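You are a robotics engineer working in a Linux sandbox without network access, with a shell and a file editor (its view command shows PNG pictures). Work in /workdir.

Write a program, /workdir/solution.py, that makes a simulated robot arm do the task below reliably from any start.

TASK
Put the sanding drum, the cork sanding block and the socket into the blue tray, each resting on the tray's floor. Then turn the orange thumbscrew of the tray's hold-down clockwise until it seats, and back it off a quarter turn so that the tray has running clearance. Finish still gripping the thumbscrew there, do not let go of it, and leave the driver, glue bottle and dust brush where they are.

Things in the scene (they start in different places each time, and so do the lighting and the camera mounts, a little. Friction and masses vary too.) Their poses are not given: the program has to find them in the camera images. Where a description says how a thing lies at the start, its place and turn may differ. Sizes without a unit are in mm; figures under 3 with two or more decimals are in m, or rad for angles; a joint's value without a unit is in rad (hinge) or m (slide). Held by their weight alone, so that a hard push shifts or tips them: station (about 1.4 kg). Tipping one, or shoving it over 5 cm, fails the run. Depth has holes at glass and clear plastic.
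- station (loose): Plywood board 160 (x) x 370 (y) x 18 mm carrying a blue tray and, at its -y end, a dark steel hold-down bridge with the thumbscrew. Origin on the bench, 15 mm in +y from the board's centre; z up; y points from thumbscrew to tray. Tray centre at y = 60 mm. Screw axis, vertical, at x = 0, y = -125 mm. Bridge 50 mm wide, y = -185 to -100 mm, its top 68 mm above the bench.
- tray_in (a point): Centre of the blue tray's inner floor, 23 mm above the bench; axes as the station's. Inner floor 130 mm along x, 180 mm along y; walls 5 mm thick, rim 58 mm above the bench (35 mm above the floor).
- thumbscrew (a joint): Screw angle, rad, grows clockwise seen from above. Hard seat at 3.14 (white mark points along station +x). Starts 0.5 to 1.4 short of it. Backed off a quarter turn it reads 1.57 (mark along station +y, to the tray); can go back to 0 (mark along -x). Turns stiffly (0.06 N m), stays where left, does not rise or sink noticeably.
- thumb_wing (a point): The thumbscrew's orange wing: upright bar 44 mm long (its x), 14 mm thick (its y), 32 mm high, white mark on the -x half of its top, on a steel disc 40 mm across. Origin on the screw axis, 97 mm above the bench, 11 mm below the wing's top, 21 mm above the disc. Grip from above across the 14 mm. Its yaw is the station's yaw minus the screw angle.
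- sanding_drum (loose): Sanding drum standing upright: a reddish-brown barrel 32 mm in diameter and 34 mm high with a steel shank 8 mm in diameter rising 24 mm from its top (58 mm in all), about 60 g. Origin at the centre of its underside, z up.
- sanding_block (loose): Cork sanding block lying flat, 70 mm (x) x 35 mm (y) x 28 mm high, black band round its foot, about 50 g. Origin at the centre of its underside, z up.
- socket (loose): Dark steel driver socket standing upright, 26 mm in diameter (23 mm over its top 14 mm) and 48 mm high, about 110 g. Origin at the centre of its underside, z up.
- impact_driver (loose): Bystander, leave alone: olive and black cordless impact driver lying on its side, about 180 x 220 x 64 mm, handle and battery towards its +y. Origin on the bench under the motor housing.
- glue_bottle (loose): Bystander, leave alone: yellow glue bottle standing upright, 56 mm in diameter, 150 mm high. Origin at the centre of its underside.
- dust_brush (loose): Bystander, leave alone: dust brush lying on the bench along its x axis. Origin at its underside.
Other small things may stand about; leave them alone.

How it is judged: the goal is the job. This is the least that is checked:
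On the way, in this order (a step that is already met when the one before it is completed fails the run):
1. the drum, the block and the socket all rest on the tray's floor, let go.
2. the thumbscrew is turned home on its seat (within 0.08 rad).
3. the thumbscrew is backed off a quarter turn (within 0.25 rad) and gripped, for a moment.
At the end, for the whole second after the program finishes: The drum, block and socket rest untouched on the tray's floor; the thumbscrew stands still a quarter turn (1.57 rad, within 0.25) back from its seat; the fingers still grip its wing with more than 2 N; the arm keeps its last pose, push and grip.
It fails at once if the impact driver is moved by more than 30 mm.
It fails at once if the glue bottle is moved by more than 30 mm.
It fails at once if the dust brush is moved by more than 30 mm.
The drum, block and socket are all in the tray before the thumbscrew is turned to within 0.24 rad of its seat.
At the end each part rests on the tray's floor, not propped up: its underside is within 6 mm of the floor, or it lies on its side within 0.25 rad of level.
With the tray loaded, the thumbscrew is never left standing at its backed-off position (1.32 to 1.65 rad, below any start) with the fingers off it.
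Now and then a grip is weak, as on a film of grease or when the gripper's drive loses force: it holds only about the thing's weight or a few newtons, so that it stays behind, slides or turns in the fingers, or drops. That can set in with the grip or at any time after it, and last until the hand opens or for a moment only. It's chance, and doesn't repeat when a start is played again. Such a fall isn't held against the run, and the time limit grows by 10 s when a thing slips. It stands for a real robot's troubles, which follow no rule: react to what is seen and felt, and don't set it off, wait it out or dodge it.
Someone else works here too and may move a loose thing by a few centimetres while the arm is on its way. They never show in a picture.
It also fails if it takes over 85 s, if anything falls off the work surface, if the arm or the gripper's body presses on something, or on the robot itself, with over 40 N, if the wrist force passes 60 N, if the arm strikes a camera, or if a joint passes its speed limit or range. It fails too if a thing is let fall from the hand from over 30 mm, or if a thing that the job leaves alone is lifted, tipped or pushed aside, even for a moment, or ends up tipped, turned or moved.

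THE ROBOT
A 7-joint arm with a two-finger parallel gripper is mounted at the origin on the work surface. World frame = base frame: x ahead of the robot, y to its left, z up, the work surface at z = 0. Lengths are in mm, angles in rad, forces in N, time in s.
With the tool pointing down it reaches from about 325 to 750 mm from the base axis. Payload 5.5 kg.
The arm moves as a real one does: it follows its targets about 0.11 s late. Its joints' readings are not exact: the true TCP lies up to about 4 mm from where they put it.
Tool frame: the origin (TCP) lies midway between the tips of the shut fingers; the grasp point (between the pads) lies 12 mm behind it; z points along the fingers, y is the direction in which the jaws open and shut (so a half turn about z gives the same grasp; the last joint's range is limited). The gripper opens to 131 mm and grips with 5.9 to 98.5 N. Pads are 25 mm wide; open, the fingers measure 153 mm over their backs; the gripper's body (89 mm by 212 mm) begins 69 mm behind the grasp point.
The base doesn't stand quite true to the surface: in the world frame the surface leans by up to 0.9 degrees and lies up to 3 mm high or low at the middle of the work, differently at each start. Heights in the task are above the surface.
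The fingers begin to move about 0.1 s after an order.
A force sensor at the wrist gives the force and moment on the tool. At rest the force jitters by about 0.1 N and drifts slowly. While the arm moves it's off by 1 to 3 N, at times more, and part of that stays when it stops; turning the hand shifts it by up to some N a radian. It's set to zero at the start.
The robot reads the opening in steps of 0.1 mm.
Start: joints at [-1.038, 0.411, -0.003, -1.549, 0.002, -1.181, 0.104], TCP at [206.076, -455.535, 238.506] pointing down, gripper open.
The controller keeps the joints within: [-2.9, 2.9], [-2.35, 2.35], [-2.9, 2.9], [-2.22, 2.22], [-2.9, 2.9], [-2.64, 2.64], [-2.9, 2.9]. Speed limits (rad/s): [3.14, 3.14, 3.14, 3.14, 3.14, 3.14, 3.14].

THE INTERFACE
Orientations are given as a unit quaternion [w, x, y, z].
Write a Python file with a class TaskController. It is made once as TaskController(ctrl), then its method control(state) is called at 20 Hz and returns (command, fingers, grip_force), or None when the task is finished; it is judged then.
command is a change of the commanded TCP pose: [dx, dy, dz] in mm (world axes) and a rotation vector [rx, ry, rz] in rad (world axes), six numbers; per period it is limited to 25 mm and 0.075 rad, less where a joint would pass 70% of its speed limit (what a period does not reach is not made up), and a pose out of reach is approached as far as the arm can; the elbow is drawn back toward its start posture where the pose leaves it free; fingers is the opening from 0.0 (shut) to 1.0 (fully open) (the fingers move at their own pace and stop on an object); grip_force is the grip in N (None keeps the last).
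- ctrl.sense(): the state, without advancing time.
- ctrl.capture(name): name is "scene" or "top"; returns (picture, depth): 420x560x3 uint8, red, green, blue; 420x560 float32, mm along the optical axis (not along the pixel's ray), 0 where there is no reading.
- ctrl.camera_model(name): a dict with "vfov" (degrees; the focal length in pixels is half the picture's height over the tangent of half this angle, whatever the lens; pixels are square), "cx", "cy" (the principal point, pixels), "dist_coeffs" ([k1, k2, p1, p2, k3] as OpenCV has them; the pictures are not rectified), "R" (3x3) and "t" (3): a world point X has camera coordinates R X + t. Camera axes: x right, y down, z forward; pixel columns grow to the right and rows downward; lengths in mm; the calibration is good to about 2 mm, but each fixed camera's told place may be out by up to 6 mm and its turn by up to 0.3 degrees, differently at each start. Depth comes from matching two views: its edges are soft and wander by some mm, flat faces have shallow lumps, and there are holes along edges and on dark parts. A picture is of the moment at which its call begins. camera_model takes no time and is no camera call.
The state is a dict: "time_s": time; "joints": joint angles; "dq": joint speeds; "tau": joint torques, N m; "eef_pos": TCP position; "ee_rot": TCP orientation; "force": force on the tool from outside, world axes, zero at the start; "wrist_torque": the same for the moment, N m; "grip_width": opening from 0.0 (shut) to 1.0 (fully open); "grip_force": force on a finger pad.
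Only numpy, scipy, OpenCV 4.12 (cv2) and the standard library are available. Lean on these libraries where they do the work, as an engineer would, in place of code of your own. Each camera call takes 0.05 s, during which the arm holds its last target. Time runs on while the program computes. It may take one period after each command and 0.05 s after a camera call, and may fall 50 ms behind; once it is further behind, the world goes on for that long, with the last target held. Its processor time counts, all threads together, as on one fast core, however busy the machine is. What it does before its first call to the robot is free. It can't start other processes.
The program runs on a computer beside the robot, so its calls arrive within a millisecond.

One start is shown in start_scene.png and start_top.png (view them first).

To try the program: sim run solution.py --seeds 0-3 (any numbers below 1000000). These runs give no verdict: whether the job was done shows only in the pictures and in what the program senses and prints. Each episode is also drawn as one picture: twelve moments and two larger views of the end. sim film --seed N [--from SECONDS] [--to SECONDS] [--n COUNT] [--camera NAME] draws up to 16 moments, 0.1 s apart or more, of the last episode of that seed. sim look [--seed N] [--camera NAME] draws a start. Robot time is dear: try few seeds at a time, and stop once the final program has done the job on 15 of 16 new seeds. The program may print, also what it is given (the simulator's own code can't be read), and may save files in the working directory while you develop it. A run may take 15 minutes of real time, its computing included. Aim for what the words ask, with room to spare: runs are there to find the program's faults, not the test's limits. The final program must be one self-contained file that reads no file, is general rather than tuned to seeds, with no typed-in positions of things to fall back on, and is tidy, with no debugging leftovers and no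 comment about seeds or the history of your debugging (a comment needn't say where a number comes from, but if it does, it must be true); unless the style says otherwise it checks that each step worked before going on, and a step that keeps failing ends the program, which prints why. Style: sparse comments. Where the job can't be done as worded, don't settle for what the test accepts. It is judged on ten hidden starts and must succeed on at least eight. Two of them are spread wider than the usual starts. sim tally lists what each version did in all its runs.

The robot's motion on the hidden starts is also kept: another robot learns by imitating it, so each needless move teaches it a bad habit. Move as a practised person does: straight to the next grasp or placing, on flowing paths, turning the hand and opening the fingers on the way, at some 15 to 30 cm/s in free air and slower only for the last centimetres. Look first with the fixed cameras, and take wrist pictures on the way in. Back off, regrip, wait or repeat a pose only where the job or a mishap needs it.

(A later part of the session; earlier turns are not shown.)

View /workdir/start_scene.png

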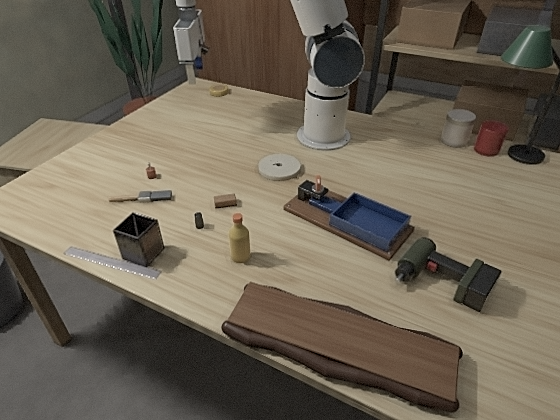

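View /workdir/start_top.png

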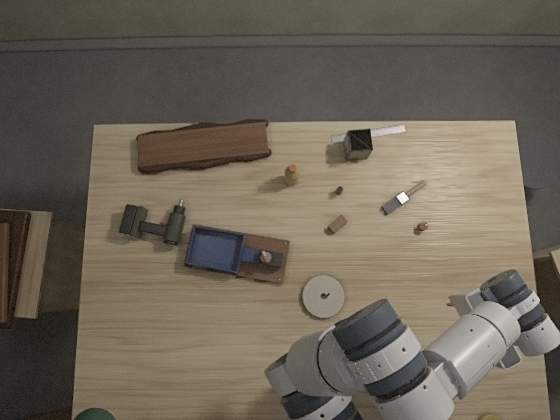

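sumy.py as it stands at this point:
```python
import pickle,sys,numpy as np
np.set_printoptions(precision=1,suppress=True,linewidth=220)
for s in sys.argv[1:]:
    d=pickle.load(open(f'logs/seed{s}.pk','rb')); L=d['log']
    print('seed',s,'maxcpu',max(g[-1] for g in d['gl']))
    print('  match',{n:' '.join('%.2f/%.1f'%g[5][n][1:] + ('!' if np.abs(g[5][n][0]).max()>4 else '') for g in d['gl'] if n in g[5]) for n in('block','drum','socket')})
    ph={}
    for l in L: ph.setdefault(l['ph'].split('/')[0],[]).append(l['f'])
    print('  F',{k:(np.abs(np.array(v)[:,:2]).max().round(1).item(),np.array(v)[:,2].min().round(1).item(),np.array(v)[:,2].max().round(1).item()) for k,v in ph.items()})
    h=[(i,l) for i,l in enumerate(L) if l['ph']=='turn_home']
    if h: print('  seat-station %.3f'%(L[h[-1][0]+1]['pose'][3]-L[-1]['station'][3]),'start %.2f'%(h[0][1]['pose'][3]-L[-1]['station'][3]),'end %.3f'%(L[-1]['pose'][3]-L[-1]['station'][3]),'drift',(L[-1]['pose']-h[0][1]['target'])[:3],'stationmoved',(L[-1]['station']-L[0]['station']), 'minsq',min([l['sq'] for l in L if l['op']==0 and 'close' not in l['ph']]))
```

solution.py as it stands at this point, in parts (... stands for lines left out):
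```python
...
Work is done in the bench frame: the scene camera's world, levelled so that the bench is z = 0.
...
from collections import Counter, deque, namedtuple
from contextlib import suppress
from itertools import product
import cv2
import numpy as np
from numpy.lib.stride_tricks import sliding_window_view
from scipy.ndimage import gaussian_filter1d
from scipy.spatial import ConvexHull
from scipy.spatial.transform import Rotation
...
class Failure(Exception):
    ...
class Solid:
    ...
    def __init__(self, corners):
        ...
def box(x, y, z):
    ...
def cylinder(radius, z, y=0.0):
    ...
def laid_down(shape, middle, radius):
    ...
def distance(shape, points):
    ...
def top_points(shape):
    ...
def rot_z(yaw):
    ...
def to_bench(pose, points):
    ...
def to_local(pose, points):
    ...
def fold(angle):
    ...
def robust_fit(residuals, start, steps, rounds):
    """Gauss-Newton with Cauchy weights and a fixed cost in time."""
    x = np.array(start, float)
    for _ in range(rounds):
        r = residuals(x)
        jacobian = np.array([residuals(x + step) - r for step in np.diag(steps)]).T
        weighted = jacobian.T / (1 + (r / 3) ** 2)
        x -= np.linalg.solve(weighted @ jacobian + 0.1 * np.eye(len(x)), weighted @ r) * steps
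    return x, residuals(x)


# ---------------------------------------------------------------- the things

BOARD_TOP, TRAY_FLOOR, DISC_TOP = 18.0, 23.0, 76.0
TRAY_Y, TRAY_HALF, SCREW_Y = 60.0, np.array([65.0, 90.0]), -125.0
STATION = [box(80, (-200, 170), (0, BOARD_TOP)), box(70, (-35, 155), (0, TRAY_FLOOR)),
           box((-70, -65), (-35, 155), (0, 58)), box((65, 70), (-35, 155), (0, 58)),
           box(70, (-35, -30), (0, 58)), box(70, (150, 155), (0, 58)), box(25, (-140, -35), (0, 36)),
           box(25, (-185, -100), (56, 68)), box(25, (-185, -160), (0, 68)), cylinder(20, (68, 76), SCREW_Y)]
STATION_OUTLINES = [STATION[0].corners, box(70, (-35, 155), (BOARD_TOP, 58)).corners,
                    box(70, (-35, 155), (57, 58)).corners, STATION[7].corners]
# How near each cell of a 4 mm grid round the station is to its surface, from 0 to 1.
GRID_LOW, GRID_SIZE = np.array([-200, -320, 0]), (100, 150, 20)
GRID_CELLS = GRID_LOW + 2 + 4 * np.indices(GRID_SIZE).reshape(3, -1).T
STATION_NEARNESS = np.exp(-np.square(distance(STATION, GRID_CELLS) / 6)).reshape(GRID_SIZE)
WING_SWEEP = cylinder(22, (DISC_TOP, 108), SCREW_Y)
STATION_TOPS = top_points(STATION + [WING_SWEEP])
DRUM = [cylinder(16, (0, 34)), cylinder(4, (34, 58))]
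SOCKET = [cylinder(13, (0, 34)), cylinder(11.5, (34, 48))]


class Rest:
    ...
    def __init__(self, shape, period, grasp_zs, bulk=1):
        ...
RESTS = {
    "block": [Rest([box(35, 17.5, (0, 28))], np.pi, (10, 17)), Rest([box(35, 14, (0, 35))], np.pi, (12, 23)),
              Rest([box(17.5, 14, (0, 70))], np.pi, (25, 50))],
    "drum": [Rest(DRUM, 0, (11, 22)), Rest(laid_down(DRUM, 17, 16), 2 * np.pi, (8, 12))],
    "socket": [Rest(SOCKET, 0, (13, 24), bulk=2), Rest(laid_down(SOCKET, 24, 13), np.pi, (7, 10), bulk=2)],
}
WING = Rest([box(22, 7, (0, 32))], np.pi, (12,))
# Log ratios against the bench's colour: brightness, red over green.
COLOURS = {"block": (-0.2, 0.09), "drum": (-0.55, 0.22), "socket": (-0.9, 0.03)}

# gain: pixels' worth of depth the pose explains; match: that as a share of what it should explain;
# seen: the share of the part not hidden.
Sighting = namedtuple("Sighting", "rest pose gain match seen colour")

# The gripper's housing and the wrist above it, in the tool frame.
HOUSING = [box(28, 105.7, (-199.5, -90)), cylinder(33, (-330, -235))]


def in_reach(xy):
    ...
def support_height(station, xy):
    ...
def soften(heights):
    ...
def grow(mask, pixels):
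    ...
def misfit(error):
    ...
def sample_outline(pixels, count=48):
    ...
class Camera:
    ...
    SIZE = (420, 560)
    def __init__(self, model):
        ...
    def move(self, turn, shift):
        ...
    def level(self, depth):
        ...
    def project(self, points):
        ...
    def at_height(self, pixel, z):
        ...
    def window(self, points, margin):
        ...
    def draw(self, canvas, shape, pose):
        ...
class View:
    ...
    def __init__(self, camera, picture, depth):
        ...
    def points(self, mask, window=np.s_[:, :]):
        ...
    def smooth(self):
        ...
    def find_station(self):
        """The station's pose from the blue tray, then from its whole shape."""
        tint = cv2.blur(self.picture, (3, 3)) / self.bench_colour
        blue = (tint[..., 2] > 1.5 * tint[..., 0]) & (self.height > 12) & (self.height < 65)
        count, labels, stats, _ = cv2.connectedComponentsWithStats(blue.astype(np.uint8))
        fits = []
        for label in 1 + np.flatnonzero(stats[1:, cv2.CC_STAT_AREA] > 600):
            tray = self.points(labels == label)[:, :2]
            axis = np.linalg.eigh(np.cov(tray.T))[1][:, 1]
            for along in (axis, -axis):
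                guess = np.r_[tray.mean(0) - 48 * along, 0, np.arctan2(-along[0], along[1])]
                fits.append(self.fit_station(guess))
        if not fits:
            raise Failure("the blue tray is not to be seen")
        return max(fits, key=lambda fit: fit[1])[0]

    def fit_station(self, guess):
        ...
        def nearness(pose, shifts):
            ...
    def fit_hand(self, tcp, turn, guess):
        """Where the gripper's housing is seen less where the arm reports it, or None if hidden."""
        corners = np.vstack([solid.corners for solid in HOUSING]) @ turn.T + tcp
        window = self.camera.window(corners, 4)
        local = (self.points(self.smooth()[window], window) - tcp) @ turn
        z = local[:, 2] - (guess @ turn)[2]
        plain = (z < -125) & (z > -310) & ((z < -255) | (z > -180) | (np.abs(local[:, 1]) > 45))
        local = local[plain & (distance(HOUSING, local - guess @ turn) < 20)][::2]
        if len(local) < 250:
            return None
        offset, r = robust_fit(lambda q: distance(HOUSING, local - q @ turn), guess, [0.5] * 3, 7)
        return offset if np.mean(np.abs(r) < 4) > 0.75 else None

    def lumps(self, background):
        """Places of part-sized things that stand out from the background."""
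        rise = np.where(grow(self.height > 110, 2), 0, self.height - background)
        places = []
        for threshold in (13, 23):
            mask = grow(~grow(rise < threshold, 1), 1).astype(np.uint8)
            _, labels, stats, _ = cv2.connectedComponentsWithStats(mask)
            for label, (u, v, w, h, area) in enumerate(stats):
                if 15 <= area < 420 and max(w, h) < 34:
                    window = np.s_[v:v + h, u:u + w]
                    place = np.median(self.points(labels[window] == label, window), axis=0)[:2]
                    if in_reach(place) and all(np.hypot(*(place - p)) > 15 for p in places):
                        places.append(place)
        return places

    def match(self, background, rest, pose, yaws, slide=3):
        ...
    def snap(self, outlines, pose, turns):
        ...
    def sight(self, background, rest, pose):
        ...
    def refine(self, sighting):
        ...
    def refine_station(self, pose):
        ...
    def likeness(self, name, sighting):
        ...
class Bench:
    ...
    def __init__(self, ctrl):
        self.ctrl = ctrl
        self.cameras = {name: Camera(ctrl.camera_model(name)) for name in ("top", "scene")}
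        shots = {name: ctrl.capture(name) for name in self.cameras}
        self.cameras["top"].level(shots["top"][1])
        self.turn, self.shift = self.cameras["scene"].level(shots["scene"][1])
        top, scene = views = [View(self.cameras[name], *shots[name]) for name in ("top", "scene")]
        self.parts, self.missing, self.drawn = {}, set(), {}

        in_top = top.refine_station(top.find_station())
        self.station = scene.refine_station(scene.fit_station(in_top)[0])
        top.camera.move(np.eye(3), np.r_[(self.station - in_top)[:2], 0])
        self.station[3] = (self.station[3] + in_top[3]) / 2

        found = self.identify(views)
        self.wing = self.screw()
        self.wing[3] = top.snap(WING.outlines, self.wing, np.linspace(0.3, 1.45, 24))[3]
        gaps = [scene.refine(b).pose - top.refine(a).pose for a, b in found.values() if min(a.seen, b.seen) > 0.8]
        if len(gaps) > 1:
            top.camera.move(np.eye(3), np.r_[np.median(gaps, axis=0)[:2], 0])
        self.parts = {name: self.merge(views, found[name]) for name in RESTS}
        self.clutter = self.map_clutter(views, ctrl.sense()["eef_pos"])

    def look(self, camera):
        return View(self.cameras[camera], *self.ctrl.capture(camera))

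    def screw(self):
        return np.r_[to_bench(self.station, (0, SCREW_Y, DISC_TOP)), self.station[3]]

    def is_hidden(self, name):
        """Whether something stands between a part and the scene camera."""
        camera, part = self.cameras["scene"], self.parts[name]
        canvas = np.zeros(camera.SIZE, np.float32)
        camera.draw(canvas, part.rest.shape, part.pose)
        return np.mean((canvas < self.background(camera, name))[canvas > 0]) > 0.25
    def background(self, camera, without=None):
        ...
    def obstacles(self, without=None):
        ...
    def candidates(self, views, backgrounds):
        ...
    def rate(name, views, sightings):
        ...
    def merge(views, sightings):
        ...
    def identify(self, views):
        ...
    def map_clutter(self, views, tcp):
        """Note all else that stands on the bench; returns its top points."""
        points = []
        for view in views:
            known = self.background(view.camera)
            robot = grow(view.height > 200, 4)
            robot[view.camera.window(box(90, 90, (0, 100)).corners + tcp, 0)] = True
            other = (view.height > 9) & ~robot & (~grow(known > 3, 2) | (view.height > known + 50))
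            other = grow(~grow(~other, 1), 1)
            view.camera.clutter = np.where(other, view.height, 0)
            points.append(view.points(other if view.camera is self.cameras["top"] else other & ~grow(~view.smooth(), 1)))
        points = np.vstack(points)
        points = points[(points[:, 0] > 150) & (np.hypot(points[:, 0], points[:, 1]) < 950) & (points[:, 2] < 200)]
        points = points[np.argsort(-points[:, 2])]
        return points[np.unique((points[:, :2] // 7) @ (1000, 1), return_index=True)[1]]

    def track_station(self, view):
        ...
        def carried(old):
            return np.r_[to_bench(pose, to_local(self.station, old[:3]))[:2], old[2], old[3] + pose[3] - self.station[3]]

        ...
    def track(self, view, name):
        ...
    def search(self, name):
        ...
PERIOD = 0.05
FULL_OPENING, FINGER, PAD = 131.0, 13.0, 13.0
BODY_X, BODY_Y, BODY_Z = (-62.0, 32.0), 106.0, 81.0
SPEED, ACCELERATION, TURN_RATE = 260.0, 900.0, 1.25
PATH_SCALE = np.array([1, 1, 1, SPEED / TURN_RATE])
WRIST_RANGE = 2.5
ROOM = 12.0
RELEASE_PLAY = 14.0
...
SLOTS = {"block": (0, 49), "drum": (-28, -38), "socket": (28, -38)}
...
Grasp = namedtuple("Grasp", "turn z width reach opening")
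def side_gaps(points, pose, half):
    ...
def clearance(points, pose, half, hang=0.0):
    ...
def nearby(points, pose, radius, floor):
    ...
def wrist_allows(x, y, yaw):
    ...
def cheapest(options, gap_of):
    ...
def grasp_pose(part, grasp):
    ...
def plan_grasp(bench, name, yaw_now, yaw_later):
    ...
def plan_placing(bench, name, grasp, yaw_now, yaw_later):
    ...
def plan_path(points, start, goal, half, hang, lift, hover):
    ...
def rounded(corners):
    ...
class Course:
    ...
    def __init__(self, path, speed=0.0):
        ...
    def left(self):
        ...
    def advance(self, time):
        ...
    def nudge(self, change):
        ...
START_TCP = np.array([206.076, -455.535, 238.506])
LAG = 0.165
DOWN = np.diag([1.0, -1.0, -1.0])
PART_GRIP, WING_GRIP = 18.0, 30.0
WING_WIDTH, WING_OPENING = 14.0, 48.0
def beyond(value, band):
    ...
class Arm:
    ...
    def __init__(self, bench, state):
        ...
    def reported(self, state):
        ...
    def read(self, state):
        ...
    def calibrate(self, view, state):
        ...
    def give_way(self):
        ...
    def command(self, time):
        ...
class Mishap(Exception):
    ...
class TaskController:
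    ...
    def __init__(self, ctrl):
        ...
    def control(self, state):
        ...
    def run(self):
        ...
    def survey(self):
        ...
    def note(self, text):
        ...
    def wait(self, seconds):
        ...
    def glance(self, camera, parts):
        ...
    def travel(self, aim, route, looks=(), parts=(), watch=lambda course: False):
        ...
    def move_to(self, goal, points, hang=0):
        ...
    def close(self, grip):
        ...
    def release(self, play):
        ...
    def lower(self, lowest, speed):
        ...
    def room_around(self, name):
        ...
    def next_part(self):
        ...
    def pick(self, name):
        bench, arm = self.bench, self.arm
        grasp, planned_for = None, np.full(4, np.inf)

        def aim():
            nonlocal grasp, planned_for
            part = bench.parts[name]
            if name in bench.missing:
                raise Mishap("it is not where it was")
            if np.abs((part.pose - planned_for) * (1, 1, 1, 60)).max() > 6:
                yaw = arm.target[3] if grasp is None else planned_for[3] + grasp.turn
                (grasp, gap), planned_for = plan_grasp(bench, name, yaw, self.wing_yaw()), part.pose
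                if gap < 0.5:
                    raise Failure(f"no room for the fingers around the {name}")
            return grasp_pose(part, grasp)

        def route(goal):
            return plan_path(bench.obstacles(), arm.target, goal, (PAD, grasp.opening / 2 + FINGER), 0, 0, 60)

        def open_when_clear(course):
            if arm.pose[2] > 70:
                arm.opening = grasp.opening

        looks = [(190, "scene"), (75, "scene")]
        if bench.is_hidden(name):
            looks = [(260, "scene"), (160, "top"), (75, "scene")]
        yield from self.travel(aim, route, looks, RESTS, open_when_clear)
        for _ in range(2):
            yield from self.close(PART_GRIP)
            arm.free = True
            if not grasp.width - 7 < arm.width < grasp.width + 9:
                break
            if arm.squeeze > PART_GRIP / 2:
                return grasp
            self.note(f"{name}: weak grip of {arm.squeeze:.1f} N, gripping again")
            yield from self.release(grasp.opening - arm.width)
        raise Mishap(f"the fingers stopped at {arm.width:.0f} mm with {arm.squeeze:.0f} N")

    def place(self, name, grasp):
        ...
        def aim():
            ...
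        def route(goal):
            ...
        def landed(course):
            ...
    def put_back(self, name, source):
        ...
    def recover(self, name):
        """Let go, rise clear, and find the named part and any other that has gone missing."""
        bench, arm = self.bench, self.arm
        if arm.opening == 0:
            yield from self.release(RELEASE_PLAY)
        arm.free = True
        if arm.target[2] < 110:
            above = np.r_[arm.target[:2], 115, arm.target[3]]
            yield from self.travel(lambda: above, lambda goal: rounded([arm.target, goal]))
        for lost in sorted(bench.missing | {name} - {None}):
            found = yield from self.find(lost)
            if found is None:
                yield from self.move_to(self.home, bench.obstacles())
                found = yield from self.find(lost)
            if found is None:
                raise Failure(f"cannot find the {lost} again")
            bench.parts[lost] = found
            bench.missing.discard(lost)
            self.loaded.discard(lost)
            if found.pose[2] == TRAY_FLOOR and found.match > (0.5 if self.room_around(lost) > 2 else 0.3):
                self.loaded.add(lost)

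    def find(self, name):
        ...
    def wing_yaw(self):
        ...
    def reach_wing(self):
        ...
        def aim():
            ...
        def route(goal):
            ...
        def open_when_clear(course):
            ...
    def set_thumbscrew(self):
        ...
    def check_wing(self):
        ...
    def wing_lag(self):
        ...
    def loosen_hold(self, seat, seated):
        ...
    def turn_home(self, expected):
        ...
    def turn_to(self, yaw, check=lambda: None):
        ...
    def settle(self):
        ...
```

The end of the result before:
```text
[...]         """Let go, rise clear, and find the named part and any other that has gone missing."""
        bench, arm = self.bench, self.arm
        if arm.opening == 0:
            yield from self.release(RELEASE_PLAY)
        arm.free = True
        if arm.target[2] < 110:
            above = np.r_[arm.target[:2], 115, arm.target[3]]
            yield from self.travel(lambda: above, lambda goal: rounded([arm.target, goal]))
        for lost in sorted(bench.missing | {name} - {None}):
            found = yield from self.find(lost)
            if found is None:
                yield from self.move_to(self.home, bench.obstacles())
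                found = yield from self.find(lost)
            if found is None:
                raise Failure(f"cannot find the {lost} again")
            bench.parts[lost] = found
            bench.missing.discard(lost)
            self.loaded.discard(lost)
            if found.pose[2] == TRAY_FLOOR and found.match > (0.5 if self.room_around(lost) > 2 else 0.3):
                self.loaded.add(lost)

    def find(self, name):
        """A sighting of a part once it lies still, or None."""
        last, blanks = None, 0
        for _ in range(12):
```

```bash
cd /workdir; python3 - <<'E'
import pickle,numpy as np
for s,t in((2,3.9),(3,1.3),(8,4.0),(9,1.6),(13,1.8),(20,7.8),(23,1.2),(24,1.4),(27,1.7)):
    L=pickle.load(open(f'logs/seed{s}.pk','rb'))['log']; l=min(L,key=lambda l:abs(l['t']-t)); d=l['pose'][:3]-L[0]['parts']['drum'][:3]; print(s,np.linalg.norm(d).round(),np.hypot(*d[:2]).round())
def rep(s,a,b):
    assert a in s,a
    return s.replace(a,b)
s=open('a_per.py').read()
s=rep(s,'''# gain: pixels' worth of depth the pose explains; match: that as a share of what it should explain;
# seen: the share of the part not hidden.''','''# gain: pixels' worth of depth the pose explains; match: 1 if the heights on and around the part
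# are all as drawn; seen: the share of the part that is not hidden.''')
s=rep(s,"count, labels, stats","_, labels, stats")
s=rep(s,"# How near each cell of a 4 mm grid round the station is to its surface, from 0 to 1.\n","")
s=rep(s,"STATION_NEARNESS = ","# 1 in the 4 mm cells on the station's surface, falling to 0 away from it.\nSTATION_NEARNESS = ")
s=rep(s,'"""Where the gripper\'s housing is seen less where the arm reports it, or None if hidden."""','"""The offset from where the arm reports the gripper to where it is seen; None if it is hidden."""')
open('a_per.py','w').write(s)
s=open('b_world.py').read()
s=rep(s,'''            points.append(view.points(other if view.camera is self.cameras["top"] else other & ~grow(~view.smooth(), 1)))
''','''            if view.camera is self.cameras["scene"]:
                other &= ~grow(~view.smooth(), 1)
            points.append(view.points(other))
''')
s=rep(s,'''            return np.r_[to_bench(pose, to_local(self.station, old[:3]))[:2], old[2], old[3] + pose[3] - self.station[3]]
''','''            x, y, _ = to_bench(pose, to_local(self.station, old[:3]))
            return np.array([x, y, old[2], old[3] + pose[3] - self.station[3]])
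''')
s=rep(s,'''        self.wing = self.screw()
''','''        self.wing = np.r_[to_bench(self.station, (0, SCREW_Y, DISC_TOP)), self.station[3]]
''')
s=rep(s,'''    def screw(self):
        return np.r_[to_bench(self.station, (0, SCREW_Y, DISC_TOP)), self.station[3]]

''','')
open('b_world.py','w').write(s)
s=open('c_task.py').read()
s=s.replace('(75, "scene")','(85, "scene")').replace("bench.missing | {name} - {None}","(bench.missing | {name}) - {None}").replace('[(260, "scene"), (160, "top")','[(260, "scene"), (165, "top")')
open('c_task.py','w').write(s)
E
cat a_per.py b_world.py c_task.py > solution.py; sim run solution.py --seeds 200-207
```

```text
2 202.0 184.0
3 298.0 232.0
8 200.0 187.0
9 203.0 123.0
13 267.0 217.0
20 286.0 284.0
23 286.0 217.0
24 273.0 178.0
27 301.0 241.0
seed 200: ran (25.49 s, 0.24 s of it while the program computed)
  peaks (forces smoothed over 0.04 s; joint_speed as a share of its limit): {'wrist_N': 18.24, 'joint_speed': 0.31}
  printed:
    Done: tray loaded, thumbscrew seated, backed off a quarter turn and held.
seed 201: ran (27.89 s, 0.29 s of it while the program computed)
  peaks (forces smoothed over 0.04 s; joint_speed as a share of its limit): {'wrist_N': 23.3, 'joint_speed': 0.44}
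  printed:
    Done: tray loaded, thumbscrew seated, backed off a quarter turn and held.
seed 202: ran (26.95 s, 0.25 s of it while the program computed)
  peaks (forces smoothed over 0.04 s; joint_speed as a share of its limit): {'wrist_N': 13.36, 'joint_speed': 0.45}
  printed:
    Done: tray loaded, thumbscrew seated, backed off a quarter turn and held.
seed 203: ran (27.16 s, 0.26 s of it while the program computed)
  peaks (forces smoothed over 0.04 s; joint_speed as a share of its limit): {'wrist_N': 19.07, 'joint_speed': 0.43}; upsets: ['sanding_drum was moved 23 mm at 2.1 s']
  printed:
    Done: tray loaded, thumbscrew seated, backed off a quarter turn and held.
seed 204: ran (25.88 s, 0.23 s of it while the program computed)
  peaks (forces smoothed over 0.04 s; joint_speed as a share of its limit): {'wrist_N': 19.49, 'joint_speed': 0.42}
  printed:
    Done: tray loaded, thumbscrew seated, backed off a quarter turn and held.
seed 205: ran (25.59 s, 0.24 s of it while the program computed)
  peaks (forces smoothed over 0.04 s; joint_speed as a share of its limit): {'wrist_N': 12.87, 'joint_speed': 0.44}; upsets: ['sanding_drum was moved 21 mm at 1.4 s']
  printed:
    Done: tray loaded, thumbscrew seated, backed off a quarter turn and held.
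seed 206: ran (28.52 s, 0.27 s of it while the program computed)
  peaks (forces smoothed over 0.04 s; joint_speed as a share of its limit): {'wrist_N': 35.5, 'joint_speed': 0.42}; upsets: ['sanding_drum was moved 22 mm at 2.0 s']
  printed:
    Done: tray loaded, thumbscrew seated, backed off a quarter turn and held.
seed 207: ran (27.14 s, 0.24 s of it while the program computed)
  peaks (forces smoothed over 0.04 s; joint_speed as a share of its limit): {'wrist_N': 21.2, 'joint_speed': 0.45}; upsets: ['sanding_drum was moved 16 mm at 1.5 s']
  printed:
    Done: tray loaded, thumbscrew seated, backed off a quarter turn and held.
seed 200 drawn, picture: /workdir/pics/film_83_200.png
seed 201 drawn, picture: /workdir/pics/film_83_201.png
seed 202 drawn, picture: /workdir/pics/film_83_202.png
seed 203 drawn, picture: /workdir/pics/film_83_203.png
seed 204 drawn, picture: /workdir/pics/film_83_204.png
seed 205 drawn, picture: /workdir/pics/film_83_205.png
seed 206 drawn, picture: /workdir/pics/film_83_206.png
seed 207 drawn, picture: /workdir/pics/film_83_207.png
8 run
```

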